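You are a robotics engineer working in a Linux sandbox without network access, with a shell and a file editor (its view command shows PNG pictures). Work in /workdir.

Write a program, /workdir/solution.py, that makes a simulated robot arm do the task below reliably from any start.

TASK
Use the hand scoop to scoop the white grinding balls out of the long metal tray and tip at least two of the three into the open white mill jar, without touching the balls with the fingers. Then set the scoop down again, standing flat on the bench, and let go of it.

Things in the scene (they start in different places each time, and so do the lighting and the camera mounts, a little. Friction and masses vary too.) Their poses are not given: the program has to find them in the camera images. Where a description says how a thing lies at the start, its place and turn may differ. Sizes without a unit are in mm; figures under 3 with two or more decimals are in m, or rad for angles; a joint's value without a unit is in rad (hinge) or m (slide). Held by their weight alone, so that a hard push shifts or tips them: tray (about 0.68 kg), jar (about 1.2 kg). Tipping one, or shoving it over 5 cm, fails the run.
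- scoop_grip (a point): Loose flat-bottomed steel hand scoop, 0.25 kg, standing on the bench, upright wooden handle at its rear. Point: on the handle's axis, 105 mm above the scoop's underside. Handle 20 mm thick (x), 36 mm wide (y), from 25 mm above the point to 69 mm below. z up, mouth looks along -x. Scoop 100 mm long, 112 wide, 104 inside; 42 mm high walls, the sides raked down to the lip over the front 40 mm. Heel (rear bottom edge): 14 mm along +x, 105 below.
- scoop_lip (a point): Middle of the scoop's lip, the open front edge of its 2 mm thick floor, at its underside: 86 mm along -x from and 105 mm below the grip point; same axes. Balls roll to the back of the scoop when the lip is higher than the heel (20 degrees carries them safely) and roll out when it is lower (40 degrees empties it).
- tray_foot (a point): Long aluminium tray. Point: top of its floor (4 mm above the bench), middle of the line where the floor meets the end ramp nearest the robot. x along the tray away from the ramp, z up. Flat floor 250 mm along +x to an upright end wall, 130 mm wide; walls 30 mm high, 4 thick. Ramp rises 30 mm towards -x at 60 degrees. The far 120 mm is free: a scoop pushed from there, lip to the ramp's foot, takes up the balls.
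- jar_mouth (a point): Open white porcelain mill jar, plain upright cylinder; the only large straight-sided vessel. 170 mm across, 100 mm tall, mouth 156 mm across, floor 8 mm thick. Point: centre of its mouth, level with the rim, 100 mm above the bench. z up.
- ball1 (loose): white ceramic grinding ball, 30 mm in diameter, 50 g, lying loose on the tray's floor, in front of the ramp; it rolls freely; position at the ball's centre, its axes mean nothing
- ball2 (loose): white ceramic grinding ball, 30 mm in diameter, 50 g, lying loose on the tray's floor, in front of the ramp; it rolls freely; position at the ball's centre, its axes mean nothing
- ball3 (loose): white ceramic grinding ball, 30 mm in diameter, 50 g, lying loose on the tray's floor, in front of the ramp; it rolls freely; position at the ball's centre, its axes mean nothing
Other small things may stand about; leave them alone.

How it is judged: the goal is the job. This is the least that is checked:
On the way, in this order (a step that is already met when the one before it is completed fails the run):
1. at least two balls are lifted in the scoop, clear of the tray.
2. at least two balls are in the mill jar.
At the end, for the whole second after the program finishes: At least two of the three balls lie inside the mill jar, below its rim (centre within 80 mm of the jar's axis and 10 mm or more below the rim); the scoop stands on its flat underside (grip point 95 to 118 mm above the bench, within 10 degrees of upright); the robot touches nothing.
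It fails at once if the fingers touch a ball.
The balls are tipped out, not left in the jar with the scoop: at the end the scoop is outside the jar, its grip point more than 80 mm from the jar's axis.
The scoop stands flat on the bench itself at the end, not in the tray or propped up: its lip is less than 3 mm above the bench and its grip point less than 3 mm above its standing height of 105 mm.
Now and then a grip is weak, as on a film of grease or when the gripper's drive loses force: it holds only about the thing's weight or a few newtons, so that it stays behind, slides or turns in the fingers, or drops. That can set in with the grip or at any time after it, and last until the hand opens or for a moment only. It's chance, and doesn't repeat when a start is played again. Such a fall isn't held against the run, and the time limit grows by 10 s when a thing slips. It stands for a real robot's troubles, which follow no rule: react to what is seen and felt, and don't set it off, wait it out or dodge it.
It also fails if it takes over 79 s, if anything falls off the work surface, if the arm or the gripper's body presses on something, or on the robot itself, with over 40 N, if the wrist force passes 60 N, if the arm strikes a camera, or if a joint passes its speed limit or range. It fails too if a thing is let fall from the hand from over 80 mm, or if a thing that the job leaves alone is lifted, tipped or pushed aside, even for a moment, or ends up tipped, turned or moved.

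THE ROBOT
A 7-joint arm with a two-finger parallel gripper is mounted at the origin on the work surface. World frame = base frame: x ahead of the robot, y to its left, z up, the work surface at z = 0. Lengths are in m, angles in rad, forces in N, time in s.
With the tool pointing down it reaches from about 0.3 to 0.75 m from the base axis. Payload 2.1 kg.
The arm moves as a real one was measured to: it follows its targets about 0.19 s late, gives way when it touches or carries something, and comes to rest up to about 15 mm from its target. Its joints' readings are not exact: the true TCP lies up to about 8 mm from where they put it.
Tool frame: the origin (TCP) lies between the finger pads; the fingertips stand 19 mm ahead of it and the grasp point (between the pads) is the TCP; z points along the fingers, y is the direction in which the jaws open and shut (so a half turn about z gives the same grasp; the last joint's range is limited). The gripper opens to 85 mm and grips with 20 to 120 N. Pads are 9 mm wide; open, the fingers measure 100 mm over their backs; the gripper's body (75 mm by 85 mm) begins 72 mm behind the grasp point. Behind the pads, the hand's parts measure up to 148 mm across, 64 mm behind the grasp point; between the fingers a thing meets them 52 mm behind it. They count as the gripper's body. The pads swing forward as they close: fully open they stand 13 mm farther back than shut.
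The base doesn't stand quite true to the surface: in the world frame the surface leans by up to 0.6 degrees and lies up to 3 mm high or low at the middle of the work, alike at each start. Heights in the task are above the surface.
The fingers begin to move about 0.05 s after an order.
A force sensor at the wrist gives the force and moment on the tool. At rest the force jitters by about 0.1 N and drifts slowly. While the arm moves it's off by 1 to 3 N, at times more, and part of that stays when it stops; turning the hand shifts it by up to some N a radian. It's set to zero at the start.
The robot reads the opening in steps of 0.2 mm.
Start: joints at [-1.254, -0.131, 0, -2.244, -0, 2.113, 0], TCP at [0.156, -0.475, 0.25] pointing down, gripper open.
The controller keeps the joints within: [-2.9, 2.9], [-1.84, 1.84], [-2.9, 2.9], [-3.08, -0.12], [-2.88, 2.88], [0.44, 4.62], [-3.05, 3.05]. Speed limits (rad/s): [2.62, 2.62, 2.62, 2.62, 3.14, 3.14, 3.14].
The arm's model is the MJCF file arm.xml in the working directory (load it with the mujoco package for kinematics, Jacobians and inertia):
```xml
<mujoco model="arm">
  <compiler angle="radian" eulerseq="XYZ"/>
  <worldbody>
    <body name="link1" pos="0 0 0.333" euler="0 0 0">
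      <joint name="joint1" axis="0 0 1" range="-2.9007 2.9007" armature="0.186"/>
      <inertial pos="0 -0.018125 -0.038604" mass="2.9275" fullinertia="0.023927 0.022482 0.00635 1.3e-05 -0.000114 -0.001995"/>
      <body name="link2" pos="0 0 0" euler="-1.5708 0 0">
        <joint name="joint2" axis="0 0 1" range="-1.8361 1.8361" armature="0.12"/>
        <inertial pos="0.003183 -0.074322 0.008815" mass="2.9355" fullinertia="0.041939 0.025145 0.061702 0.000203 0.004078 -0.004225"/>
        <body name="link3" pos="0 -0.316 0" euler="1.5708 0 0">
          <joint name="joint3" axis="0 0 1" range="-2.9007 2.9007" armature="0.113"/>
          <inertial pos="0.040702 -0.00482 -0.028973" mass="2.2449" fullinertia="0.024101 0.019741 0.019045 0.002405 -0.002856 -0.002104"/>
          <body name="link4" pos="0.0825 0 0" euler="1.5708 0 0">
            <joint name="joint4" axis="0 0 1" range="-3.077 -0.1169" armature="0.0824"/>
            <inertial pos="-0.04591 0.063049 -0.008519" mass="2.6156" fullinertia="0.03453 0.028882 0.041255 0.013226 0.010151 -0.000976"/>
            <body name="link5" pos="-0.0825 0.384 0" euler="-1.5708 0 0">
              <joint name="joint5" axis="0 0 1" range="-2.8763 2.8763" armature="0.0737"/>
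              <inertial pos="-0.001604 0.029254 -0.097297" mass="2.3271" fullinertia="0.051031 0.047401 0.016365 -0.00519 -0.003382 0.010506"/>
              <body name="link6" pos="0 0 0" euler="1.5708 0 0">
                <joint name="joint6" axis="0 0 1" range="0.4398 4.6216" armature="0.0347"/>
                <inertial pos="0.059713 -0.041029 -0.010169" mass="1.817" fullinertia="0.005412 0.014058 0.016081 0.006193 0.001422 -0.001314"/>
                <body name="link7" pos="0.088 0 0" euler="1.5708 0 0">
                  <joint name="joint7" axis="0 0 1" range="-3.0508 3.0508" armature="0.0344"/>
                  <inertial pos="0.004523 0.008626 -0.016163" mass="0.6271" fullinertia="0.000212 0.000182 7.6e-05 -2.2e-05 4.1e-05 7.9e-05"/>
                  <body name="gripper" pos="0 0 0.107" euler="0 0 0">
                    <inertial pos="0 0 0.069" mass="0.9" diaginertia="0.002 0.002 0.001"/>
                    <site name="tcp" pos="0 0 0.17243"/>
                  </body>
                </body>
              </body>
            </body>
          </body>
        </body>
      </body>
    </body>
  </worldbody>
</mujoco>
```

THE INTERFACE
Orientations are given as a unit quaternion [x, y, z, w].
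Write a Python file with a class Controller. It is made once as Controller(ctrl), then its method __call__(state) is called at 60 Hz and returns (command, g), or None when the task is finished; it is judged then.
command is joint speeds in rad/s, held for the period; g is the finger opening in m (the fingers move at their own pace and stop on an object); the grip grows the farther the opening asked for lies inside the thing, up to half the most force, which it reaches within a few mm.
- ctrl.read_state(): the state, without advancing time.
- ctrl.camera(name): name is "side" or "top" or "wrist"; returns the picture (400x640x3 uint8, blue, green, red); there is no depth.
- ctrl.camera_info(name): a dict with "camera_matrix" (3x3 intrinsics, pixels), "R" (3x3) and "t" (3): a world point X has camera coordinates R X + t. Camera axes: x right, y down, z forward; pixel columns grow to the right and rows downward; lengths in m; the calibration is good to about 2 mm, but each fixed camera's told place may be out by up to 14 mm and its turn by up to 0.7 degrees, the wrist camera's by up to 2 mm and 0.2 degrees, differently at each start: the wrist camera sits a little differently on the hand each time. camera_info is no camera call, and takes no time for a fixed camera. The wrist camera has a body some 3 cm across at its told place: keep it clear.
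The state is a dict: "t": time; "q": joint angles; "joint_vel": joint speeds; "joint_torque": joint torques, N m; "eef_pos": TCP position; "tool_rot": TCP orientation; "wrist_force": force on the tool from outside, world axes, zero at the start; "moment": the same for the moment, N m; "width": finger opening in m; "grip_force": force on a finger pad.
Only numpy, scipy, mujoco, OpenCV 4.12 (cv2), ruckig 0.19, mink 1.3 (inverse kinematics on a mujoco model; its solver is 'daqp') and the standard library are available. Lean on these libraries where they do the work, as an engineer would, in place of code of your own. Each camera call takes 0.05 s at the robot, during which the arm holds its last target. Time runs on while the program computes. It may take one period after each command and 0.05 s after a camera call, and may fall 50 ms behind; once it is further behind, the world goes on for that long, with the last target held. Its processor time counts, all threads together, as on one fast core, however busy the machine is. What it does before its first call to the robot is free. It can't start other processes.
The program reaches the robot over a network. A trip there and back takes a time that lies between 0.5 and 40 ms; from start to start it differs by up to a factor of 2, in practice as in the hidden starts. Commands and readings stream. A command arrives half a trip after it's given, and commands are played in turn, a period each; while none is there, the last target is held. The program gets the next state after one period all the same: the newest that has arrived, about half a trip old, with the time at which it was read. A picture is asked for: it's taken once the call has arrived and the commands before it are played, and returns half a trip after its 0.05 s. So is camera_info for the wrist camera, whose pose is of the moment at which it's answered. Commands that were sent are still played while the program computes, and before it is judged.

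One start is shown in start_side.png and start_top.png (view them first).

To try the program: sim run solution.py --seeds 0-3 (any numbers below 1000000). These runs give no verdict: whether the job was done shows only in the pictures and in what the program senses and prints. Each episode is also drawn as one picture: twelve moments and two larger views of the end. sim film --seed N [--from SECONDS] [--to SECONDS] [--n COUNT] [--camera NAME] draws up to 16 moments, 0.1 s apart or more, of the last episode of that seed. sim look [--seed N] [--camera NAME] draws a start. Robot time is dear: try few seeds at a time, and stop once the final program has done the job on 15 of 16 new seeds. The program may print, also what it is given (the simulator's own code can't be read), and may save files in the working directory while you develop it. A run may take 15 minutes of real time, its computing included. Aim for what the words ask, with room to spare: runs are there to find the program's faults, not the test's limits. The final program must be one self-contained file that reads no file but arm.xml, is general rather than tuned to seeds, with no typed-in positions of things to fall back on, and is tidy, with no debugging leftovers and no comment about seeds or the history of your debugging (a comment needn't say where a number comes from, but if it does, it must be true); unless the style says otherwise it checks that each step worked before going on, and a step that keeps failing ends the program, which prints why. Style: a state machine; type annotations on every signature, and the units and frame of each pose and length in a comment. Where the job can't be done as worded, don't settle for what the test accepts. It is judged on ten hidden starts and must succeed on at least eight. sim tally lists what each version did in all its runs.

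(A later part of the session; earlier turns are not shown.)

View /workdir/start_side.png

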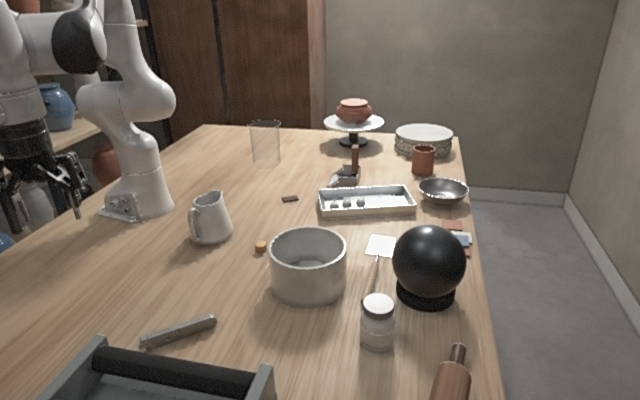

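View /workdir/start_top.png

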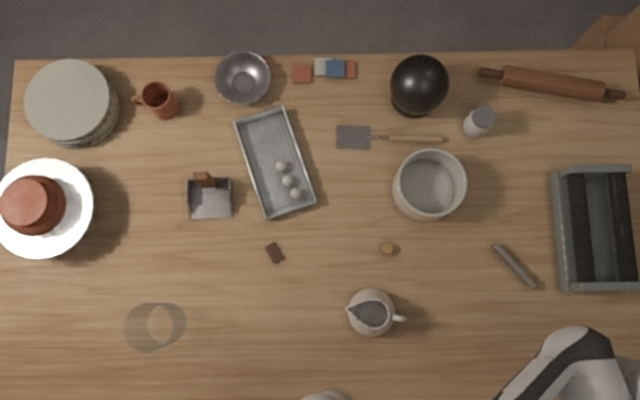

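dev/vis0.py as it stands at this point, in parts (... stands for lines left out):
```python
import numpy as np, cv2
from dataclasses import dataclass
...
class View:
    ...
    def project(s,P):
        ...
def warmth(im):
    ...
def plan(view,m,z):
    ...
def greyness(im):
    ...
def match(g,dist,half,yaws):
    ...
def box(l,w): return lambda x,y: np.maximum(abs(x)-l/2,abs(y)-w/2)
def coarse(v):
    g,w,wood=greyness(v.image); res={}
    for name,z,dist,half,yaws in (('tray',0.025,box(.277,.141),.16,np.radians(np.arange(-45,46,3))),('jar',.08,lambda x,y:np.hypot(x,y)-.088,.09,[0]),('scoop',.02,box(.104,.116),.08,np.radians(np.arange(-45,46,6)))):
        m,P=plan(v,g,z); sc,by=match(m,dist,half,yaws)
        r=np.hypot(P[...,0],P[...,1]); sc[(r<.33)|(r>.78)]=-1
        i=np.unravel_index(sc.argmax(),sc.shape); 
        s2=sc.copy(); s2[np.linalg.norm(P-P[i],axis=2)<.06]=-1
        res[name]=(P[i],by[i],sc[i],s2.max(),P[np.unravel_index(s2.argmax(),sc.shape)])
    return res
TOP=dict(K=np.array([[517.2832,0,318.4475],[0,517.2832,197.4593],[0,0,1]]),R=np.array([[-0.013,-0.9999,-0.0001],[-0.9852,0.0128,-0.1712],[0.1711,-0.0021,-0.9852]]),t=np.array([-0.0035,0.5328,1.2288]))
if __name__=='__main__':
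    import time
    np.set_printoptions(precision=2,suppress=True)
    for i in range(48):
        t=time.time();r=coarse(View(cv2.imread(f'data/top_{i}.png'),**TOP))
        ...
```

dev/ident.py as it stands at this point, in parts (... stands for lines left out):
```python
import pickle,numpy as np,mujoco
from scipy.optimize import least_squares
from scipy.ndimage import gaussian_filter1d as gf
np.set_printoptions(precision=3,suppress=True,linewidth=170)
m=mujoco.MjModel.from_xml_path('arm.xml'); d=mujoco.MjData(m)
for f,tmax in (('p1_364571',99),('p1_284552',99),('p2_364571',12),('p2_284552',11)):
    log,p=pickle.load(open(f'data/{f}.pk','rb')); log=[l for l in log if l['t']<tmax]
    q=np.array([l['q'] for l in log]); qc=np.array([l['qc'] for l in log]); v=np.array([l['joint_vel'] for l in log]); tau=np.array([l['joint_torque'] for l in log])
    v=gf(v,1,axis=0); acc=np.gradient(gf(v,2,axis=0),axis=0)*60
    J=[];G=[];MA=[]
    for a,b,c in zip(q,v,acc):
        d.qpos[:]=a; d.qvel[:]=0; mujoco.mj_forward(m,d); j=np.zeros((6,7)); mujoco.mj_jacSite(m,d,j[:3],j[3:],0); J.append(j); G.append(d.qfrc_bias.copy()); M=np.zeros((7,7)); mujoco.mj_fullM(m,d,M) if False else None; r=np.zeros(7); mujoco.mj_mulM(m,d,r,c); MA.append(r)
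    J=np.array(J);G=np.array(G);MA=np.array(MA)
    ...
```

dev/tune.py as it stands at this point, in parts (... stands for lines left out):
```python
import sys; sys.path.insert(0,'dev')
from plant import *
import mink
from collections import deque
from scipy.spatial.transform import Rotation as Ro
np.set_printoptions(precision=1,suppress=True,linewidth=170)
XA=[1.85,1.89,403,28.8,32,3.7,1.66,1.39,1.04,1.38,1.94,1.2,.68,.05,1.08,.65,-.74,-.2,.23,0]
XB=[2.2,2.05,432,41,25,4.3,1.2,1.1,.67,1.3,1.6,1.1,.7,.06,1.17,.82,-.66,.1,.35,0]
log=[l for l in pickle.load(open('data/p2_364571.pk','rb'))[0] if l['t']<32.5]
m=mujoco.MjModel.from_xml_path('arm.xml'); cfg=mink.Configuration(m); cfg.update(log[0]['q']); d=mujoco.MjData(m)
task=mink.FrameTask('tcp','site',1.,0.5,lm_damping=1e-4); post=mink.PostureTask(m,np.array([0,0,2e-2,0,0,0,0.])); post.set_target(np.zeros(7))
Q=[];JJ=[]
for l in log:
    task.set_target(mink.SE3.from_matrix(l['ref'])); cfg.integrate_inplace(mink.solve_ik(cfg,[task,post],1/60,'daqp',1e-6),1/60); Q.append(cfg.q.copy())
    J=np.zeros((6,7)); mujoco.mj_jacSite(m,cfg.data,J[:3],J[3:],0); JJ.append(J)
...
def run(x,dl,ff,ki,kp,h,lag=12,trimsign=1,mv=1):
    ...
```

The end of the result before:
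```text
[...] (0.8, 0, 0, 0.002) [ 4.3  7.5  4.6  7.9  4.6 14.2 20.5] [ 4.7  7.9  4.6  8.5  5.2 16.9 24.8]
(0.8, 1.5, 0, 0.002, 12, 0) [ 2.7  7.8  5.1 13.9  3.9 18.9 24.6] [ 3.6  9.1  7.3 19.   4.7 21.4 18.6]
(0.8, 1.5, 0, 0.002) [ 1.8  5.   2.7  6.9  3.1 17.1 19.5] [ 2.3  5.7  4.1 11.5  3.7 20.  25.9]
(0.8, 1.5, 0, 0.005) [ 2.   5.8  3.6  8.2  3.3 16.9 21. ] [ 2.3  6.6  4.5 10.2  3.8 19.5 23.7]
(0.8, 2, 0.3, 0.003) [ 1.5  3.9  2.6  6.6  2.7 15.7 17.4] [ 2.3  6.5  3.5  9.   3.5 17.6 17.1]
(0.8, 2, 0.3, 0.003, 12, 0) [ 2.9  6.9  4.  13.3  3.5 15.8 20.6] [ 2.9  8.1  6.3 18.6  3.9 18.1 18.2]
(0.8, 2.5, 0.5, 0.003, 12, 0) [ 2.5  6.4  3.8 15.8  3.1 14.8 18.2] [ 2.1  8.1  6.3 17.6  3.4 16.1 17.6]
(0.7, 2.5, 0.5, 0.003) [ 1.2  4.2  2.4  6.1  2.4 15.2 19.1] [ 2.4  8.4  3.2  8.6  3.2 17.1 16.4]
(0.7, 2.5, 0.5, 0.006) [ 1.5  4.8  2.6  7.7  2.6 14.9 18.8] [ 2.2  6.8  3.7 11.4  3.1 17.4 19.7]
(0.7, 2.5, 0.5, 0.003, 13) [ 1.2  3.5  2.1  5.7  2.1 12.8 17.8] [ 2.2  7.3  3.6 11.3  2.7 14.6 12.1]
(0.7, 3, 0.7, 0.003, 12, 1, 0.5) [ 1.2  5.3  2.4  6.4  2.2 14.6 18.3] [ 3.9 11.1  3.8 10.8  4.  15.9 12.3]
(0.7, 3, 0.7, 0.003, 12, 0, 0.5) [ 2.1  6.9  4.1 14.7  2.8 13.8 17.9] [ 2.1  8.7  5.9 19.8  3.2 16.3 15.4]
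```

```bash
cd /workdir; cat > dev/a_head.py <<'E'
"""Scoop grinding balls out of a tray, tip them into a mill jar, set the scoop down.

Conventions: lengths in m, angles in rad, forces in N, times in s.  A pose is a 4x4
matrix, in the world (robot base) frame unless its comment names another.  A twist is
(dx, dy, dz, rotation vector) along the world axes.  Frames of the things:
  scoop  origin on its underside below the handle's axis, z up, mouth towards -x
  tray   origin on top of its floor at the middle of the ramp's foot, x along the tray
  jar    origin on the bench on its axis, z up
"""
from __future__ import annotations

from collections import Counter, deque
from dataclasses import dataclass
from enum import Enum, auto
from typing import Any, Callable, Generator, Sequence

import cv2
import mink
import mujoco
import numpy as np
import ruckig
from scipy.optimize import least_squares
from scipy.spatial.transform import Rotation

Array = np.ndarray
Numbers = Sequence[float] | Array
inv = np.linalg.inv
norm = np.linalg.norm

cv2.setNumThreads(1)


# ------------------------------------------------------------------------ geometry
def pose(xyz: Numbers = (0, 0, 0), yaw: float = 0.0, dip: float = 0.0) -> Array:
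    """Pose at xyz (m), turned about z by yaw, its -x side lowered by dip (rad)."""
    out = np.eye(4)
    out[:3, :3] = Rotation.from_euler("ZY", [yaw, -dip]).as_matrix()
    out[:3, 3] = xyz
    return out


def apply(frame: Array, points: Numbers) -> Array:
    """Points (m) given in `frame`, in that frame's parent."""
    return np.asarray(points) @ frame[:3, :3].T + frame[:3, 3]


def twist(start: Array, end: Array) -> Array:
    """The twist that takes one pose to the other."""
    turn = Rotation.from_matrix(end[:3, :3] @ start[:3, :3].T)
    return np.r_[end[:3, 3] - start[:3, 3], turn.as_rotvec()]


def moved(start: Array, by: Array) -> Array:
    """The pose after a twist about its own origin."""
    out = start.copy()
    out[:3, :3] = Rotation.from_rotvec(by[3:]).as_matrix() @ start[:3, :3]
    out[:3, 3] += by[:3]
    return out


def raised(start: Array, height: float) -> Array:
    """The pose shifted along world z by `height` (m)."""
    return pose((0, 0, height)) @ start


def yaw_of(frame: Array) -> float:
    """Heading of the frame's x axis (rad)."""
    return float(np.arctan2(frame[1, 0], frame[0, 0]))


def lean_of(frame: Array) -> float:
    """Angle between the frame's z axis and its parent's (rad)."""
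    return float(np.arccos(np.clip(frame[2, 2], -1, 1)))


def grid(x: tuple[float, float], y: tuple[float, float], z: float, step: float) -> Array:
    """Points (rows along x, columns along y, 3) of a level patch, all in m."""
    xs, ys = np.arange(*x, step), np.arange(*y, step)
    return np.stack(np.broadcast_arrays(xs[:, None], ys[None, :], z), axis=-1)


@dataclass(frozen=True)
class Box:
    """Something that blocks the view."""

    frame: Array  # pose, world
    low: Numbers  # m, in `frame`
    high: Numbers  # m, in `frame`

    def hides(self, eye: Array, points: Array) -> Array:
        """Which points (m, world) it hides from the eye (m, world)."""
        local = inv(self.frame)
        start = apply(local, eye)
        rays = apply(local, points) - start + 1e-12
        a, b = (self.low - start) / rays, (self.high - start) / rays
        enter, leave = np.minimum(a, b).max(-1), np.maximum(a, b).min(-1)
        return (enter < leave) & (enter < 1) & (leave > 0)


# ---------------------------------------------------------------- sizes of the things
BALL_RADIUS = 0.015  # m
BALL_WEIGHT = 0.49  # N
BALLS_WANTED = 2

# Scoop frame, m.
LIP_X, HEEL_X = -0.086, 0.014
SCOOP_HALF_WIDTH, SCOOP_WALL, SCOOP_FLOOR, RAKE_X = 0.056, 0.042, 0.002, -0.046
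HANDLE_LOW, HANDLE_HIGH = (-0.010, -0.018, 0.038), (0.010, 0.018, 0.130)
SOLE = np.array([(x, y, 0) for x in (LIP_X, HEEL_X) for y in (-SCOOP_HALF_WIDTH, SCOOP_HALF_WIDTH)])
LIP, HEEL = pose((LIP_X, 0, 0)), pose((HEEL_X, 0, 0))  # poses, scoop frame

# Tray frame, m.
TRAY_LENGTH, TRAY_HALF_WIDTH, TRAY_WALL = 0.250, 0.065, 0.030
TRAY_SHEET = 0.004  # thickness of the walls, and height of the floor above the bench
RAMP_RUN = 0.0173

# Jar frame, m.
JAR_RADIUS, JAR_MOUTH_RADIUS, JAR_HEIGHT, JAR_FLOOR = 0.085, 0.078, 0.100, 0.008


E
cat > dev/b_vision.py <<'E'
# -------------------------------------------------------------------------- vision
class View:
    """A picture, where it was taken from, and what is known to block it.

    Two channels are used.  Warmth (red minus blue, relative) tells wood from metal and
    porcelain, in shadow too; log brightness tells greys apart.
    """

    def __init__(self, image: Array, matrix: Array, camera: Array, blockers: Sequence[Box] = ()) -> None:
        self.matrix = matrix  # intrinsics, px
        self.eye = camera[:3, 3]  # m, world
        self.from_world = inv(camera)
        self.blockers = list(blockers)
        colour = image.astype(np.float32)
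        total = colour.sum(axis=2) + 10
        self.channels = np.dstack([(colour[..., 2] - colour[..., 0]) / total, np.log(total + 20)])

    def project(self, points: Array) -> Array:
        """Pixels of points (m, world)."""
        rays = apply(self.from_world, points) @ self.matrix.T
        return rays[..., :2] / rays[..., 2:]

    def sees(self, points: Array, more: Sequence[Box] = ()) -> Array:
        """Which points (m, world) are in the picture and hidden by no box."""
        pixels = self.project(points)
        seen = ((pixels > 3) & (pixels < np.array(self.channels.shape[1::-1]) - 4)).all(axis=-1)
        for box in (*self.blockers, *more):
            seen &= ~box.hides(self.eye, points)
        return seen

    def smooth(self, sigma: float) -> Array:
        """Both channels, blurred by sigma (px)."""
        return cv2.GaussianBlur(self.channels, (0, 0), sigma)

    def slopes(self, sigma: float) -> Array:
        """Warmth along u, brightness along u, then both along v; a unit step peaks near 1."""
        blurred = self.smooth(sigma)
        gain = 2.5 * np.hypot(sigma, 1.0) / 8
        return np.dstack([cv2.Sobel(blurred, -1, 1, 0, scale=gain), cv2.Sobel(blurred, -1, 0, 1, scale=gain)])


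def sample(image: Array, pixels: Array) -> Array:
    """The image at a (rows, columns, 2) array of pixels; zero outside."""
    return cv2.remap(image, pixels.astype(np.float32), None, cv2.INTER_LINEAR)


@dataclass
class Edges:
    """Samples along a thing's edges, anticlockwise round its faces."""

    points: Array  # m, the thing's frame
    tangents: Array  # unit vectors, the thing's frame
    signs: Array  # +1: warmer outside, -1: warmer inside, 0: a step in brightness only

    @staticmethod
    def along(corners: Sequence[Numbers], sign: int, step: float) -> Edges:
        """Samples about `step` apart (m) on a line through the corners (m)."""
        points, tangents = [], []
        for a, b in zip(np.array(corners[:-1]), np.array(corners[1:])):
            count = max(1, round(norm(b - a) / step))
            points += [a + (b - a) * (i + 0.5) / count for i in range(count)]
            tangents += [(b - a) / norm(b - a)] * count
        return Edges(np.array(points), np.array(tangents), np.full(len(points), sign))

    def __add__(self, other: Edges) -> Edges:
        return Edges(*(np.concatenate(pair) for pair in zip(vars(self).values(), vars(other).values())))

    def __getitem__(self, keep: Array | slice) -> Edges:
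        return Edges(self.points[keep], self.tangents[keep], self.signs[keep])


Model = Callable[[View, Array], Edges]  # the edges that a view shows of a thing at a pose


def tray_edges(view: View, frame: Array) -> Edges:
    near, far, side = -RAMP_RUN - TRAY_SHEET, TRAY_LENGTH + TRAY_SHEET, TRAY_HALF_WIDTH + TRAY_SHEET
    corners = [(near, -side), (far, -side), (far, side), (near, side), (near, -side)]
    rim = Edges.along([(x, y, TRAY_WALL) for x, y in corners], 1, 0.006)
    return rim[view.sees(apply(frame, rim.points))]


def jar_edges(view: View, frame: Array) -> Edges:
    turns = np.linspace(0, 2 * np.pi, 73)
    rim = Edges.along([(JAR_RADIUS * np.cos(a), JAR_RADIUS * np.sin(a), JAR_HEIGHT) for a in turns], 1, 0.01)
    return rim[view.sees(apply(frame, rim.points))]


def scoop_edges(view: View, frame: Array) -> Edges:
    """Lip, rim and handle.  The raked sides mirror the bench and are left out."""
    side = SCOOP_HALF_WIDTH
    rim = [(RAKE_X, -side), (HEEL_X, -side), (HEEL_X, side), (RAKE_X, side)]
    pan = Edges.along([(x, y, SCOOP_WALL) for x, y in rim], 1, 0.004)
    pan += Edges.along([(LIP_X, side, SCOOP_FLOOR), (LIP_X, -side, SCOOP_FLOOR)], 1, 0.004)
    edges = pan[view.sees(apply(frame, pan.points), [handle_box(frame)])]

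    eye = apply(inv(frame), view.eye)  # m, scoop frame
    bounds = np.array([HANDLE_LOW, HANDLE_HIGH])
    sides = []  # directed edges of the handle's faces that look at the eye
    for axis in range(3):
        for end, outward in ((0, -1), (1, 1)):
            if outward * (eye[axis] - bounds[end, axis]) > 0:
                loop = [(0, 0), (1, 0), (1, 1), (0, 1), (0, 0)][::outward]
                face = [tuple(bounds[np.roll((end, *ij), axis), range(3)]) for ij in loop]
                sides += zip(face[:-1], face[1:])
    for a, b in sides:
        on_outline = (b, a) not in sides
        if on_outline or (a < b and a[2] == b[2]):
            line = Edges.along([a, b], -1 if on_outline else 0, 0.004 if a[2] == b[2] else 0.007)
            edges += line[view.sees(apply(frame, line.points))]
    return edges


def handle_box(frame: Array) -> Box:
    """The handle, with its socket, of a scoop at the pose."""
    return Box(frame, np.subtract(HANDLE_LOW, 0.003), np.add(HANDLE_HIGH, 0.003))


def edge_pixels(view: View, edges: Edges, turns: Array, places: Array) -> tuple[Array, Array]:
    """Pixels and outward unit normals of the edges, for rotations and places (m, world)."""
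    points = edges.points @ turns.swapaxes(-1, -2) + places[..., None, :]
    pixels = view.project(points)
    ahead = view.project(points + 0.001 * edges.tangents @ turns.swapaxes(-1, -2)) - pixels
    return pixels, ahead[..., ::-1] * (-1, 1) / (norm(ahead, axis=-1, keepdims=True) + 1e-9)


def search(view: View, model: Model, guess: Array, spread: Array, count: int = 1500) -> list[Array]:
    """Annealed random search within +-spread (a twist) of a pose; returns the best poses."""
    rng = np.random.default_rng(0)
    centre = model(view, guess).points.mean(axis=0)  # m, the thing's frame; trials turn about it
    pivot = guess @ pose(centre)
    trials = rng.uniform(-1, 1, (3 * count, 6)) * spread
    best = [guess]
    for sigma, scatter in ((6.0, 0.2), (5.0, 0.14), (4.0, 0.09), (3.0, 0.05), (2.0, 0.03), (1.5, 0.0)):
        edges = model(view, best[0])[::2]
        turns = Rotation.from_rotvec(trials[:, 3:]).as_matrix() @ guess[:3, :3]
        pixels, normals = edge_pixels(view, edges, turns, pivot[:3, 3] + trials[:, :3] - turns @ centre)
        slopes = sample(view.slopes(sigma), pixels)
        steps = slopes[..., :2] * normals[..., :1] + slopes[..., 2:] * normals[..., 1:]
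        scores = np.tanh(edges.signs * steps[..., 0] / 0.1) + 0.5 * np.tanh(np.abs(steps[..., 1]) / 0.25)
        elite = trials[np.argsort(-scores.mean(axis=1))[: count // 30]]
        best = [moved(pivot, trial) @ pose(-centre) for trial in elite[::12]]
        offspring = np.repeat(elite, 29, axis=0)
        offspring += rng.normal(size=offspring.shape) * scatter * spread
        trials = np.clip(np.r_[elite, offspring], -spread, spread)
    return best


def trace(view: View, blurred: Array, edges: Edges, frame: Array, reach: float) -> tuple[Array, Array, Array]:
    """Look across each edge up to `reach` (px): the steps' pixels, the normals, which were found."""
    pixels, normals = edge_pixels(view, edges, frame[:3, :3], frame[:3, 3])
    offsets = np.arange(-reach - 1.5, reach + 1.6, 0.5)
    profiles = sample(blurred, pixels[:, None] + offsets[:, None] * normals[:, None])
    steps = profiles[:, 4:] - profiles[:, :-4]
    strength = np.maximum(edges.signs[:, None] * steps[..., 0], 0) / 0.03 + np.tanh(np.abs(steps[..., 1]) / 0.2)
    peak = strength[:, 1:-1].argmax(axis=1) + 1
    before, top, after = (strength[np.arange(len(peak)), peak + i] for i in (-1, 0, 1))
    nudge = np.clip(0.5 * (before - after) / np.minimum(before - 2 * top + after, -1e-9), -1, 1)
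    return pixels + (offsets[peak + 2] + 0.5 * nudge)[:, None] * normals, normals, top > 0.4


def refine(views: Sequence[View], model: Model, guess: Array, spread: Array) -> tuple[Array, float]:
    """Fit a pose to the edges, within about `spread` (a twist; zero fixes an axis) of the guess.

    Returns the pose and the share of the visible edges that lie on a step in the pictures.
    """
    blurred = [view.smooth(0.8) for view in views]
    change, frame, quality = np.zeros(6), guess, 0.0
    for reach in (6.0, 3.0, 2.5):
        shown = [(view, image, model(view, frame)) for view, image in zip(views, blurred)]
        if min(len(edges.points) for _, _, edges in shown) < 25:
            return guess, 0.0
        traces = [(view, edges, *trace(view, image, edges, frame, reach)) for view, image, edges in shown]

        def misses(trial: Array) -> Array:
            """Distances from the steps (px), then a weak pull towards the guess."""
            at = moved(guess, trial * spread)
            gaps = [((view.project(apply(at, edges.points)) - steps) * normals).sum(axis=1)[found]
                    for view, edges, steps, normals, found in traces]
            return np.concatenate([*gaps, 0.5 * trial])

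        fit = least_squares(misses, change, loss="cauchy", f_scale=reach / 4, max_nfev=10, ftol=1e-3)
        change, frame = fit.x, moved(guess, fit.x * spread)
        quality = float((np.abs(fit.fun[:-6]) < 1.5).sum() / sum(len(edges.points) for _, _, edges in shown))
    return frame, quality


def locate(view: View, model: Model, guess: Array, spread: Array, count: int = 1500) -> tuple[Array, float]:
    """Pose of a thing within +-spread (a twist) of the guess, and the quality of the fit."""
    if len(model(view, guess).points) < 25:
        return guess, 0.0
    fits = [refine([view], model, start, spread) for start in search(view, model, guess, spread, count)]
    return max(fits, key=lambda fit: fit[1])


def find_balls(view: View, frame: Array, centres: Array, blockers: Sequence[Box] = ()) -> list[Array]:
    """Those of the candidate centres (m, in `frame`) round which the picture shows a ball."""
    world = apply(frame, centres)
    rays = world - view.eye
    rays /= norm(rays, axis=1, keepdims=True)
    across = np.cross(rays, view.from_world[1, :3])
    across /= norm(across, axis=1, keepdims=True)
    turns = np.linspace(0, 2 * np.pi, 32, endpoint=False)[None, :, None]
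    spokes = np.cos(turns) * across[:, None] + np.sin(turns) * np.cross(rays, across)[:, None]
    outline = world[:, None] + BALL_RADIUS * spokes
    pixels = view.project(outline)
    outward = pixels - view.project(world)[:, None]
    outward /= norm(outward, axis=-1, keepdims=True)
    slopes = sample(np.ascontiguousarray(view.slopes(1.2)[..., 1::2]), pixels)
    size = norm(slopes, axis=-1) + 1e-6
    evidence = np.tanh(size / 0.08) * ((slopes * outward).sum(axis=-1) / size) ** 8
    seen = view.sees(outline, blockers)
    scores = (evidence * seen).sum(axis=1) / (seen.sum(axis=1) + 4)
    balls = []
    while len(balls) < 3 and scores.max() > 0.45:
        balls.append(centres[scores.argmax()])
        scores[norm(centres - balls[-1], axis=1) < 1.7 * BALL_RADIUS] = 0
    return balls


def balls_in_tray(view: View, tray: Array) -> list[Array]:
    """Centres (m, tray frame) of the balls seen on the tray's floor."""
    side = TRAY_HALF_WIDTH - BALL_RADIUS + 0.003
    return find_balls(view, tray, grid((0.004, TRAY_LENGTH - 0.010), (-side, side), BALL_RADIUS, 0.002).reshape(-1, 3))


def balls_in_scoop(view: View, scoop: Array) -> list[Array]:
    """Centres (m, scoop frame) of the balls seen on the scoop's floor."""
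    centres = grid((LIP_X, -0.002), (-0.039, 0.040), SCOOP_FLOOR + BALL_RADIUS, 0.0015).reshape(-1, 3)
    return find_balls(view, scoop, centres, [handle_box(scoop)])


def balls_in_jar(view: View, jar: Array) -> list[Array]:
    """Centres (m, jar frame) of the balls seen on the jar's floor."""
    room = JAR_MOUTH_RADIUS - BALL_RADIUS + 0.004
    centres = grid((-room, room), (-room, room), JAR_FLOOR + BALL_RADIUS, 0.0015).reshape(-1, 3)
    return find_balls(view, jar, centres[norm(centres[:, :2], axis=1) < room])


def survey(view: View) -> tuple[Array, Array, Array]:
    """Rough poses of tray, jar and scoop from the overhead view: grey footprints on wood."""
    cell = 0.004  # m
    warmth = view.smooth(0.7)[..., 0]
    wood, metal = np.median(warmth), np.percentile(warmth, 8)
    grey = np.clip(2 * (wood - warmth) / (wood - metal) - 0.5, 0, 1).astype(np.float32)
    red = np.clip((warmth - wood) / (wood - metal) + 0.5, 0, 1).astype(np.float32)

    def footprints(height: float, half: Numbers, corner: float, yaws: Array, count: int) -> list[Array]:
        """Best poses for a rounded rectangle (half sides, corner radius; m) at a height (m)."""
        places = grid((0.15, 0.98), (-0.72, 0.72), height, cell)
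        plan = sample(grey, view.project(places))
        steps = np.arange(-int(norm(half) / cell) - 4, int(norm(half) / cell) + 5) * cell
        window = np.stack(np.meshgrid(steps, steps, indexing="ij"), axis=-1)
        scores = []
        for yaw in yaws:
            beyond = np.abs(window @ pose(yaw=yaw)[:2, :2]) - half + corner
            gap = norm(np.maximum(beyond, 0), axis=-1) + np.minimum(beyond.max(axis=-1), 0) - corner
            core, border, around = gap < -0.003, np.abs(gap + 0.009) < 0.006, np.abs(gap - 0.010) < 0.005
            kernel = 0.5 * core / core.sum() + 0.5 * border / border.sum() - around / around.sum()
            scores.append(cv2.filter2D(plan, -1, kernel.astype(np.float32)))
        best, best_yaw = np.max(scores, axis=0), yaws[np.argmax(scores, axis=0)]
        best[np.abs(norm(places[..., :2], axis=-1) - 0.55) > 0.25] = -1  # out of the arm's reach
        found = []
        while len(found) < count and best.max() > 0.45:
            at = np.unravel_index(best.argmax(), best.shape)
            found.append(pose((*places[at][:2], 0), best_yaw[at]))
            best[norm(places - places[at], axis=-1) < 0.08] = -1
        return found

    def likeness(scoop: Array) -> float:
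        """Edge fit of a scoop, plus how much its handle looks like wood rather than metal."""
        handle = apply(scoop, [[(0, y, z) for y in (-0.008, 0, 0.008) for z in (0.07, 0.09, 0.11)]])
        return refine([view], scoop_edges, scoop, ON_BENCH * (1, 1, 0, 0, 0, 1))[1] + sample(red, view.project(handle)).mean()

    trays = footprints(0.025, (0.139, 0.071), 0.0, np.radians(np.arange(-45, 46, 3)), 1)
    jars = footprints(0.080, (0.088, 0.088), 0.088, np.zeros(1), 1)
    pans = footprints(0.020, (0.052, 0.058), 0.0, np.radians(np.arange(-48, 49, 6)), 5)
    if not (trays and jars and pans):
        raise Failure("the overhead view does not show tray, jar and scoop")
    pans = [pan for pan in pans if min(norm(twist(pan, other)[:3]) for other in trays + jars) > 0.12] or pans
    scoop = max((pan @ pose((-(LIP_X + HEEL_X) / 2, 0, 0)) for pan in pans), key=likeness)
    return trays[0] @ pose((-(TRAY_LENGTH - RAMP_RUN) / 2, 0, TRAY_SHEET)), jars[0], scoop


# How far a pose may lie from its guess: twists, m and rad.
ON_BENCH = np.array([0.045, 0.045, 0.012, 0.0, 0.0, 0.25])
ROUND_ON_BENCH = ON_BENCH * (1, 1, 1, 0, 0, 0)
FALLEN = np.array([0.07, 0.07, 0.04, 0.45, 0.45, 0.6])
IN_HAND = np.array([0.004, 0.004, 0.004, 0.03, 0.03, 0.03])
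SLID = np.array([0.03, 0.03, 0.04, 0.25, 0.25, 0.08])


class Failure(Exception):
    """The job cannot go on; the text says why."""


E
cat > dev/tv.py <<'E'
import pickle,time,sys
exec(open('dev/a_head.py').read()+open('dev/b_vision.py').read())
np.set_printoptions(precision=1,suppress=True,linewidth=170)
def cam(vd):
    T=np.eye(4); T[:3,:3]=vd['R']; T[:3,3]=vd['t']; return inv(T)
def tool(st):
    T=pose(st['eef_pos']); T[:3,:3]=Rotation.from_quat(st['tool_rot']).as_matrix(); return T
def hand(T,w):
    b=[Box(T,(-.021,-.075,-.1),(.021,.075,-.022))]
    b=[]
    for s in (1,-1):
        F=T@pose(yaw=0 if s>0 else np.pi)
        b+=[Box(F,(-.007,w/2,-.03),(.007,w/2+.009,.02-.013*(w/.085)**2)),Box(F,(-.022,w/2,-.1),(.022,.075,-.028))]
    return b
def mk(p):
    n,tag,vd,st=p; v=View(vd['image'],vd['K'],cam(vd),hand(tool(st),st['width']) if n=='wrist' else ()); v.im=vd['image']; return v
def draw(v,model,T,im=None):
    im=v.im.copy() if im is None else im
    for a in v.project(apply(T,model(v,T).points)): cv2.circle(im,tuple(a.round().astype(int)),1,(0,255,0),-1)
    return im
def dballs(im,v,T,b):
    for c in b:
        w=apply(T,c); cv2.circle(im,tuple(v.project(w).round().astype(int)),int(422*.015/norm(w-v.eye)),(0,0,255),1)
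def sheet(out,n=3,f='m.png'):
    while len(out)%n: out.append(out[0]*0)
    cv2.imwrite(f,np.vstack([np.hstack(out[i:i+n]) for i in range(0,len(out),n)]))
GR=pose((0,0,.092),-np.pi/2)@np.diag([1.,-1,-1,1])
if __name__=='__main__':
    sys.path.insert(0,'dev'); from vis0 import TOP
    for i in range(48):
        t=time.process_time(); r=survey(View(cv2.imread(f'data/top_{i}.png'),TOP['K'],cam(TOP))); print(i,(r[2][:2,3]*1e3).round(),round(np.degrees(yaw_of(r[2]))),round(time.process_time()-t,2),end=' | ')
    print()
    for f in ('p1_364571','p1_284552','p2_284552'):
        log,P=pickle.load(open(f'data/{f}.pk','rb')); G=dict(zip(('tray','jar','scoop'),survey(mk(P[0]))))
        for p in P[2:8]:
            k=p[1]
            if k not in G: continue
            v=mk(p); t=time.process_time(); T,q=locate(v,globals()[k+'_edges'],G[k],ON_BENCH if k!='jar' else ROUND_ON_BENCH,600)
            print(k,T[:3,3]*1e3,round(yaw_of(T),3),round(q,2),round(time.process_time()-t,2),len(balls_in_tray(v,T)) if k=='tray' else len(balls_in_jar(v,T)) if k=='jar' else len(balls_in_scoop(v,T)),(inv(tool(p[3]))@cam(p[2]))[:3,3]*1e3)
    log,P=pickle.load(open(f'data/p2_364571.pk','rb')); out=[]; rng=np.random.default_rng(1)
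    for p in P[6:]:
        v=mk(p); S=tool(p[3])@inv(GR)
        if p[1]=='end': S=raised(S,-.12)
        t=time.process_time(); T,q=refine([v],scoop_edges,S,IN_HAND); t=time.process_time()-t
        b=balls_in_scoop(v,T); im=draw(v,scoop_edges,T); dballs(im,v,T,b); out.append(im)
        print(p[1],twist(np.eye(4),inv(S)@T)*1e3,round(q,2),round(t,2),len(b),end=' | ')
        for k in range(4):
            t=time.process_time(); T2,q=locate(v,scoop_edges,moved(T,FALLEN*rng.uniform(-.6,.6,6)),FALLEN,2400); print('%.0f/%.2f'%(norm(apply(T2,SOLE)-apply(T,SOLE),axis=1).max()*1e3,q),end=' ')
        print(round(time.process_time()-t,2))
    sheet(out)
E
OMP_NUM_THREADS=1 python3 dev/tv.py
```

View /workdir/m.png

```text
0 [631. 335.] 24 0.2 | 1 [ 549. -371.] -12 0.19 | 2 [650. 172.] 0 0.19 | 3 [ 488. -247.] -18 0.18 | 4 [ 553. -325.] 12 0.19 | 5 [637. 153.] -12 0.18 | 6 [543. 297.] -24 0.19 | 7 [ 562. -364.] -6 0.18 | 8 [ 535. -239.] -24 0.18 | 9 [656. 141.] -18 0.18 | 10 [ 636. -303.] -18 0.19 | 11 [ 460. -309.] 18 0.18 | 12 [556. 347.] 18 0.19 | 13 [668. 173.] -18 0.18 | 14 [ 650. -204.] 0 0.18 | 15 [ 586. -268.] 6 0.18 | 16 [520. 295.] 18 0.18 | 17 [ 550. -312.] 6 0.18 | 18 [ 553. -319.] -12 0.18 | 19 [ 587. -363.] -24 0.18 | 20 [497. 318.] 30 0.18 | 21 [530. 224.] -6 0.18 | 22 [ 586. -296.] -6 0.18 | 23 [694. 196.] 0 0.19 | 24 [585. 234.] -30 0.19 | 25 [ 529. -347.] -12 0.18 | 26 [ 638. -272.] -6 0.18 | 27 [575. 239.] 24 0.18 | 28 [524. 375.] 18 0.18 | 29 [ 656. -313.] 18 0.19 | 30 [509. 251.] 12 0.18 | 31 [ 455. -327.] -24 0.18 | 32 [ 598. -320.] -6 0.18 | 33 [ 665. -245.] 12 0.18 | 34 [ 570. -264.] 6 0.19 | 35 [ 525. -426.] -30 0.2 | 36 [589. 345.] -12 0.19 | 37 [469. 351.] 12 0.18 | 38 [ 613. -323.] -12 0.19 | 39 [ 444. -391.] -18 0.18 | 40 [541. 281.] -12 0.18 | 41 [503. 247.] 24 0.19 | 42 [ 514. -336.] 6 0.19 | 43 [ 509. -290.] -30 0.19 | 44 [528. 203.] 18 0.18 | 45 [ 494. -360.] 6 0.19 | 46 [661. 234.] -30 0.19 | 47 [686. 220.] -6 0.19 | 
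scoop [630.5 334.6   0.1] 0.471 0.73 0.08 0 [ -78.8   23.6 -152.2]
scoop [630.3 329.5   0.7] 0.462 0.73 0.09 0 [ -78.8   23.7 -152.2]
tray [455.8  31.7  12.2] -0.189 0.99 0.07 3 [ -78.8   23.6 -152.2]
tray [456.6  29.7   7.9] -0.191 0.67 0.07 3 [ -78.8   23.6 -152.2]
jar [ 572.5 -368.     4. ] 0.0 1.0 0.06 0 [ -78.8   23.7 -152.2]
jar [ 571.1 -370.8    5.2] 0.0 1.0 0.06 0 [ -78.8   23.7 -152.2]
scoop [ 552.2 -375.4    2.6] -0.142 0.67 0.08 0 [ -78.8   23.7 -152.2]
scoop [ 548.8 -377.4    0.1] -0.138 0.71 0.08 0 [ -78.8   23.7 -152.2]
tray [452.9 -73.2  11.3] 0.037 0.99 0.06 3 [ -78.8   23.7 -152.2]
tray [450.4 -73.4  10.3] 0.035 0.92 0.07 3 [ -78.8   23.7 -152.2]
jar [545.  261.2   5.1] 0.0 1.0 0.06 0 [ -78.8   23.7 -152.2]
jar [542.2 259.9   5.3] 0.0 1.0 0.06 0 [ -78.8   23.7 -152.2]
jar [543.9 260.    5.3] 0.0 1.0 0.06 0 [ -78.8   23.7 -152.2]
tray [450.7 -73.6  10.3] 0.035 0.94 0.07 3 [ -78.8   23.7 -152.2]
scoop [ 547.9 -378.5    0.8] -0.132 0.65 0.08 0 [ -78.9   23.6 -152.2]
open [-0.3  1.5  1.5  0.4 -8.9  0.1] 0.66 0.01 0 | 5/0.76 5/0.70 12/0.74 2/0.71 0.21
closed [  0.6   0.9   3.5 -18.1 -18.1   1.5] 0.83 0.01 0 | 4/0.86 9/0.81 4/0.87 5/0.87 0.17
lifted [ 0.1  1.3 -0.  -2.   1.   0.1] 0.84 0.01 0 | 1/0.91 2/0.92 2/0.92 2/0.91 0.2
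over [ -2.   -0.9 -12.1  28.1  43.8   3.7] 0.8 0.01 0 | 45/0.62 64/0.49 1/0.82 2/0.80 0.19
down [-0.2  1.7  1.3  8.3  4.1 -3.8] 0.82 0.01 0 | 0/0.83 22/0.72 8/0.77 21/0.69 0.18
pushed [ -1.2  -0.4 -10.8  26.9  43.4  23.4] 0.66 0.01 3 | 39/0.57 84/0.48 3/0.78 96/0.54 0.21
tilted [ -1.2  -2.5  10.3 -55.5   8.9  -0.8] 0.72 0.01 2 | 35/0.74 9/0.85 1/0.77 31/0.75 0.18
loaded [ -1.9   0.7 -12.1  53.1  56.   -5.3] 0.81 0.01 3 | 3/0.90 3/0.90 3/0.90 3/0.85 0.18
atjar [-1.   3.4 -6.9 59.5 38.9 -9.9] 0.74 0.01 2 | 5/0.77 5/0.77 4/0.76 6/0.83 0.19
poured [  0.5   2.7  -0.2  16.2  -0.2 -11.4] 0.62 0.01 0 | 66/0.00 15/0.73 75/0.00 62/0.35 0.24
emptied [ -2.2   1.3  -4.2  14.8  38.4 -28.8] 0.74 0.01 0 | 12/0.79 5/0.77 17/0.73 141/0.76 0.16
end [  6.8   0.4  -1.7  -7.8 -23.7 -16.8] 0.82 0.01 0 | 2/0.82 0/0.82 0/0.83 0/0.83 0.23
```

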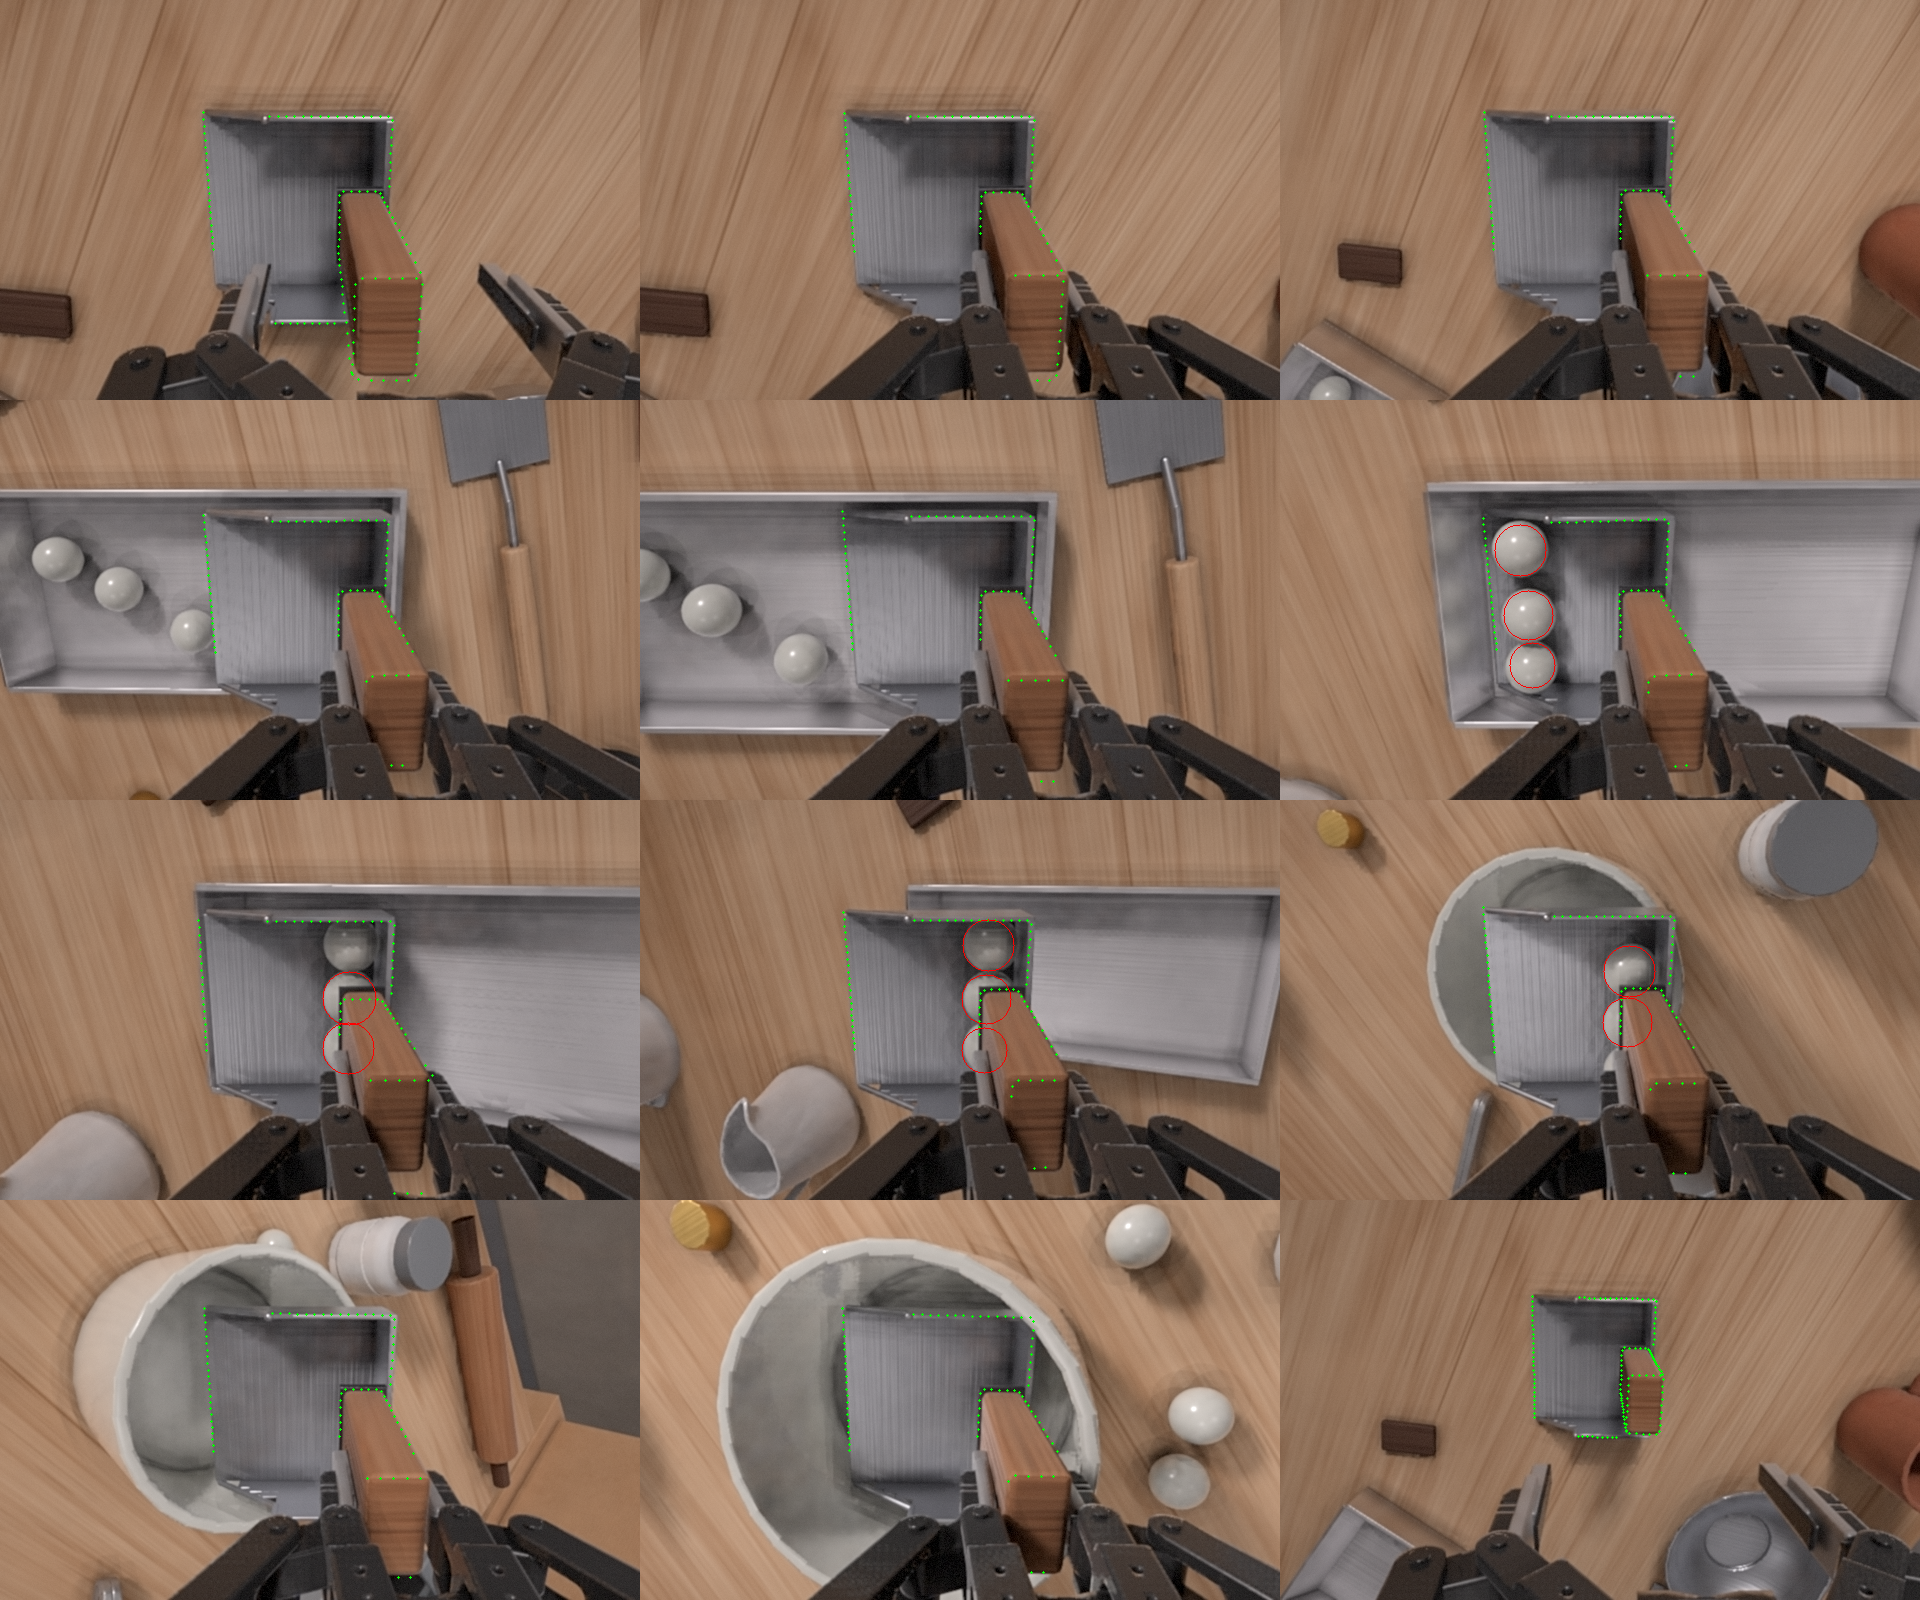

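```bash
cd /workdir; cat > dev/cal.py <<'E'
exec(open('dev/tv.py').read().split("if __name__")[0])
from scipy.optimize import minimize
items=[]
for f,idx in (('p1_364571',(2,3)),('p1_284552',(2,3)),('p2_284552',(4,)),('p2_364571',(4,5,6))):
    log,P=pickle.load(open(f'data/{f}.pk','rb')); S=survey(mk(P[0]))[2]
    for i in idx:
        v=mk(P[i]); T,q=locate(v,scoop_edges,S,ON_BENCH,600); items.append((v,T))
def pan(v,T): e=scoop_edges(v,T); return e[e.signs==1]
for lo,sh,top in [(.038,0,.13),(.042,0,.13),(.044,0,.13),(.046,0,.13),(.044,.0005,.13),(.044,.0008,.1295),(.046,.0008,.1295),(.042,.0008,.1295),(.048,.0008,.1295)]:
    HANDLE_LOW=(-.01+sh,-.018+sh,lo); HANDLE_HIGH=(.01-sh,.018-sh,top)
    r=[refine([v],scoop_edges,T,ON_BENCH) for v,T in items]; r6=[refine([v],scoop_edges,T[0],FALLEN) for (v,_),T in zip(items,r)]
    print(lo,sh,np.mean([x[1] for x in r]).round(3),np.array([x[0][2,3] for x in r])*1e3,np.degrees([lean_of(x[0]) for x in r6]))
E
python3 dev/cal.py
cat > dev/reach.py <<'E'
exec(open('dev/tv.py').read().split("if __name__")[0])
m=mujoco.MjModel.from_xml_path('arm.xml'); cfg=mink.Configuration(m)
task=mink.FrameTask('tcp','site',1.,0.5,lm_damping=1e-2); post=mink.PostureTask(m,np.array([0,0,2e-2,0,0,0,0.])); post.set_target(np.zeros(7))
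lim=[mink.ConfigurationLimit(m),mink.VelocityLimit(m,{f'joint{i}':.3 for i in range(1,8)})]
def ik(T):
    cfg.update(np.array([np.arctan2(T[1,3],T[0,3]),.3,0,-2,0,2.2,1.5])); task.set_target(mink.SE3.from_matrix(T))
    for i in range(25): cfg.integrate_inplace(mink.solve_ik(cfg,[task,post],1.,'daqp',1e-6,limits=lim),1.)
    return cfg.q.copy(),norm(task.compute_error(cfg))
np.set_printoptions(precision=2)
for J in ((.57,-.37),(.63,-.37),(.63,.33),(.66,.2),(.44,.2),(.55,.28)):
    for yaw in (0,30,45,60,75,90):
        y=np.radians(yaw)*-np.sign(J[1]); s=''
        for d,z in ((-.3,.16),(-.17,.135),(0,.115),(.7,.07)):
            q,e=ik(pose((*J,0),y)@pose((-.01,0,z),0,d)@inv(LIP)@GR); s+=' | %.2f %.2f %.2f%s'%(q[3],q[4],q[6],'!' if e>.002 else ' ')
        print(J,yaw,s)
for fx in (.45,.5,.55,.58):
    print(fx,[ik(pose((fx,.08,0))@pose((x,0,z),0,d)@inv(LIP)@GR)[0][3].round(2) for x,z,d in ((.14,.06,0),(0,.04,-.3),(0,.16,-.3),(-.04,.16,-.3))])
E
python3 dev/reach.py
```

```text
0.038 0 0.702 [0.  0.7 2.8 0.2 0.8 1.  0.8 2.1] [0.7 0.7 2.3 0.9 1.9 0.5 0.8 0.9]
0.042 0 0.684 [0.1 0.3 0.8 0.4 1.2 0.5 0.8 1.6] [0.5 0.7 2.  0.7 1.1 0.5 0.7 1. ]
0.044 0 0.663 [-0.2  0.3  0.9  0.5  1.   0.6  0.8  1.6] [0.6 0.7 1.1 0.7 1.1 0.5 0.7 1. ]
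0.046 0 0.631 [-0.   0.4  0.8  0.3  0.8  0.6  0.8  1.6] [0.6 0.7 0.7 0.7 1.1 0.5 0.7 1. ]
0.044 0.0005 0.711 [0.6 1.3 1.8 1.4 2.4 1.4 1.9 3.1] [0.9 1.  1.8 0.5 1.  0.7 0.7 0.7]
0.044 0.0008 0.732 [1.8 2.7 2.7 2.2 3.3 2.7 3.  4.2] [0.9 0.9 1.  0.5 1.  0.6 0.9 0.7]
0.046 0.0008 0.73 [1.8 2.7 2.8 2.3 3.3 2.7 3.1 4.2] [0.9 0.9 1.  0.5 1.  0.6 0.8 0.8]
0.042 0.0008 0.736 [1.7 2.7 2.7 2.3 3.3 2.7 3.  4.1] [0.9 0.8 1.  0.5 0.9 0.5 0.8 0.8]
0.048 0.0008 0.743 [1.8 2.7 2.8 2.3 3.3 2.7 3.  4.2] [0.9 0.9 1.3 0.5 1.  0.5 0.8 0.8]
(0.57, -0.37) 0  | -0.50 -0.13 1.09! | -0.50 -0.08 1.08! | -1.18 -0.00 1.05  | -2.13 1.14 -0.03 
(0.57, -0.37) 30  | -0.71 -0.23 0.68  | -1.10 -0.14 0.66  | -1.37 -0.00 0.57  | -1.88 0.90 -0.30 
(0.57, -0.37) 45  | -1.19 -0.27 0.51  | -1.34 -0.16 0.44  | -1.48 -0.00 0.32  | -1.68 0.78 -0.42 
(0.57, -0.37) 60  | -1.49 -0.31 0.31  | -1.54 -0.18 0.22  | -1.58 -0.00 0.06  | -1.43 0.68 -0.53 
(0.57, -0.37) 75  | -1.73 -0.34 0.10  | -1.72 -0.19 -0.03  | -1.68 -0.00 -0.20  | -1.10 0.58 -0.63 
(0.57, -0.37) 90  | -1.93 -0.36 -0.14  | -1.88 -0.19 -0.29  | -1.77 -0.00 -0.48  | -0.48 0.51 -0.70!
(0.63, -0.37) 0  | -0.50 -0.11 1.12! | -0.50 -0.07 1.11! | -0.45 -0.00 1.09! | -1.97 1.06 0.10 
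(0.63, -0.37) 30  | -0.50 -0.22 0.68! | -0.50 -0.13 0.66! | -0.93 -0.00 0.60  | -1.70 0.88 -0.21 
(0.63, -0.37) 45  | -0.50 -0.27 0.46! | -0.84 -0.16 0.44  | -1.11 -0.00 0.35  | -1.47 0.78 -0.32 
(0.63, -0.37) 60  | -1.10 -0.30 0.30  | -1.19 -0.17 0.22  | -1.26 -0.00 0.10  | -1.16 0.68 -0.42 
(0.63, -0.37) 75  | -1.44 -0.32 0.09  | -1.43 -0.19 -0.02  | -1.39 -0.00 -0.17  | -0.20 0.63 -0.38!
(0.63, -0.37) 90  | -1.69 -0.34 -0.14  | -1.63 -0.18 -0.28  | -1.50 -0.00 -0.44  | -0.17 0.46 -0.56!
(0.63, 0.33) 0  | -0.50 0.10 1.98! | -0.50 0.07 1.98! | -0.82 -0.00 2.01  | -2.05 -1.10 3.05 
(0.63, 0.33) 30  | -0.50 0.22 2.41! | -0.43 0.13 2.44! | -1.10 -0.00 2.49  | -1.86 -0.37 3.05!
(0.63, 0.33) 45  | -0.58 0.26 2.62  | -0.99 0.15 2.64  | -1.24 -0.00 2.74  | -1.66 -0.03 3.05!
(0.63, 0.33) 60  | -1.18 0.29 2.79  | -1.28 0.17 2.86  | -1.36 -0.00 2.99  | -1.37 0.35 3.05!
(0.63, 0.33) 75  | -1.49 0.32 2.99  | -1.50 0.27 3.05  | -1.47 0.37 3.05! | -1.04 0.97 3.05!
(0.63, 0.33) 90  | -1.71 0.63 3.05! | -1.65 0.72 3.05! | -1.53 0.88 3.05! | -1.09 1.40 3.05!
(0.66, 0.2) 0  | -0.50 0.06 1.82! | -0.50 0.04 1.82! | -1.02 -0.00 1.84  | -2.16 -1.17 2.92 
(0.66, 0.2) 30  | -0.50 0.18 2.25! | -0.18 0.11 2.28! | -1.19 -0.00 2.31  | -2.04 -0.60 3.05!
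(0.66, 0.2) 45  | -0.47 0.23 2.47! | -0.98 0.14 2.47  | -1.30 -0.00 2.56  | -1.90 -0.26 3.05!
(0.66, 0.2) 60  | -1.08 0.27 2.63  | -1.25 0.16 2.69  | -1.41 -0.00 2.81  | -1.69 0.07 3.05!
(0.66, 0.2) 75  | -1.41 0.31 2.82  | -1.47 0.18 2.91  | -1.52 0.02 3.05  | -1.41 0.45 3.05!
(0.66, 0.2) 90  | -1.67 0.34 3.03  | -1.66 0.37 3.05! | -1.60 0.46 3.05! | -1.11 1.07 3.05!
(0.44, 0.2) 0  | -1.66 0.09 1.86  | -1.87 0.06 1.88  | -2.12 -0.00 1.94  | -2.81 -1.08 3.05!
(0.44, 0.2) 30  | -1.87 0.20 2.21  | -2.02 0.13 2.27  | -2.20 -0.00 2.40  | -2.69 -0.31 3.05!
(0.44, 0.2) 45  | -2.01 0.25 2.38  | -2.13 0.16 2.47  | -2.25 -0.00 2.64  | -2.54 0.00 3.05!
(0.44, 0.2) 60  | -2.16 0.30 2.57  | -2.24 0.19 2.69  | -2.32 -0.00 2.89  | -2.27 1.09 2.49 
(0.44, 0.2) 75  | -2.32 0.35 2.77  | -2.36 0.21 2.92  | -2.39 0.12 3.05! | -2.10 1.02 2.70 
(0.44, 0.2) 90  | -2.48 0.38 3.00  | -2.48 0.37 3.05! | -2.43 0.47 3.05! | -1.92 1.00 2.90 
(0.55, 0.28) 0  | -0.35 0.11 1.96! | -1.16 0.06 1.95  | -1.55 -0.00 1.99  | -2.35 -1.12 3.05!
(0.55, 0.28) 30  | -1.22 0.21 2.32  | -1.44 0.13 2.36  | -1.67 -0.00 2.47  | -2.22 -0.32 3.05!
(0.55, 0.28) 45  | -1.46 0.26 2.51  | -1.61 0.16 2.58  | -1.75 -0.00 2.71  | -2.06 -0.01 3.05!
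(0.55, 0.28) 60  | -1.69 0.30 2.70  | -1.77 0.18 2.80  | -1.83 -0.00 2.97  | -1.85 0.30 3.05!
(0.55, 0.28) 75  | -1.90 0.34 2.90  | -1.92 0.20 3.03  | -1.90 0.25 3.05! | -1.59 0.64 3.05!
(0.55, 0.28) 90  | -2.08 0.47 3.05! | -2.03 0.56 3.05! | -1.95 0.67 3.05! | -1.34 1.16 3.05!
0.45 [np.float64(-1.64), np.float64(-1.8), np.float64(-1.68), np.float64(-1.86)]
0.5 [np.float64(-1.36), np.float64(-1.56), np.float64(-1.43), np.float64(-1.64)]
0.55 [np.float64(-0.95), np.float64(-1.25), np.float64(-1.07), np.float64(-1.37)]
0.58 [np.float64(-0.5), np.float64(-0.99), np.float64(-0.67), np.float64(-1.16)]
```

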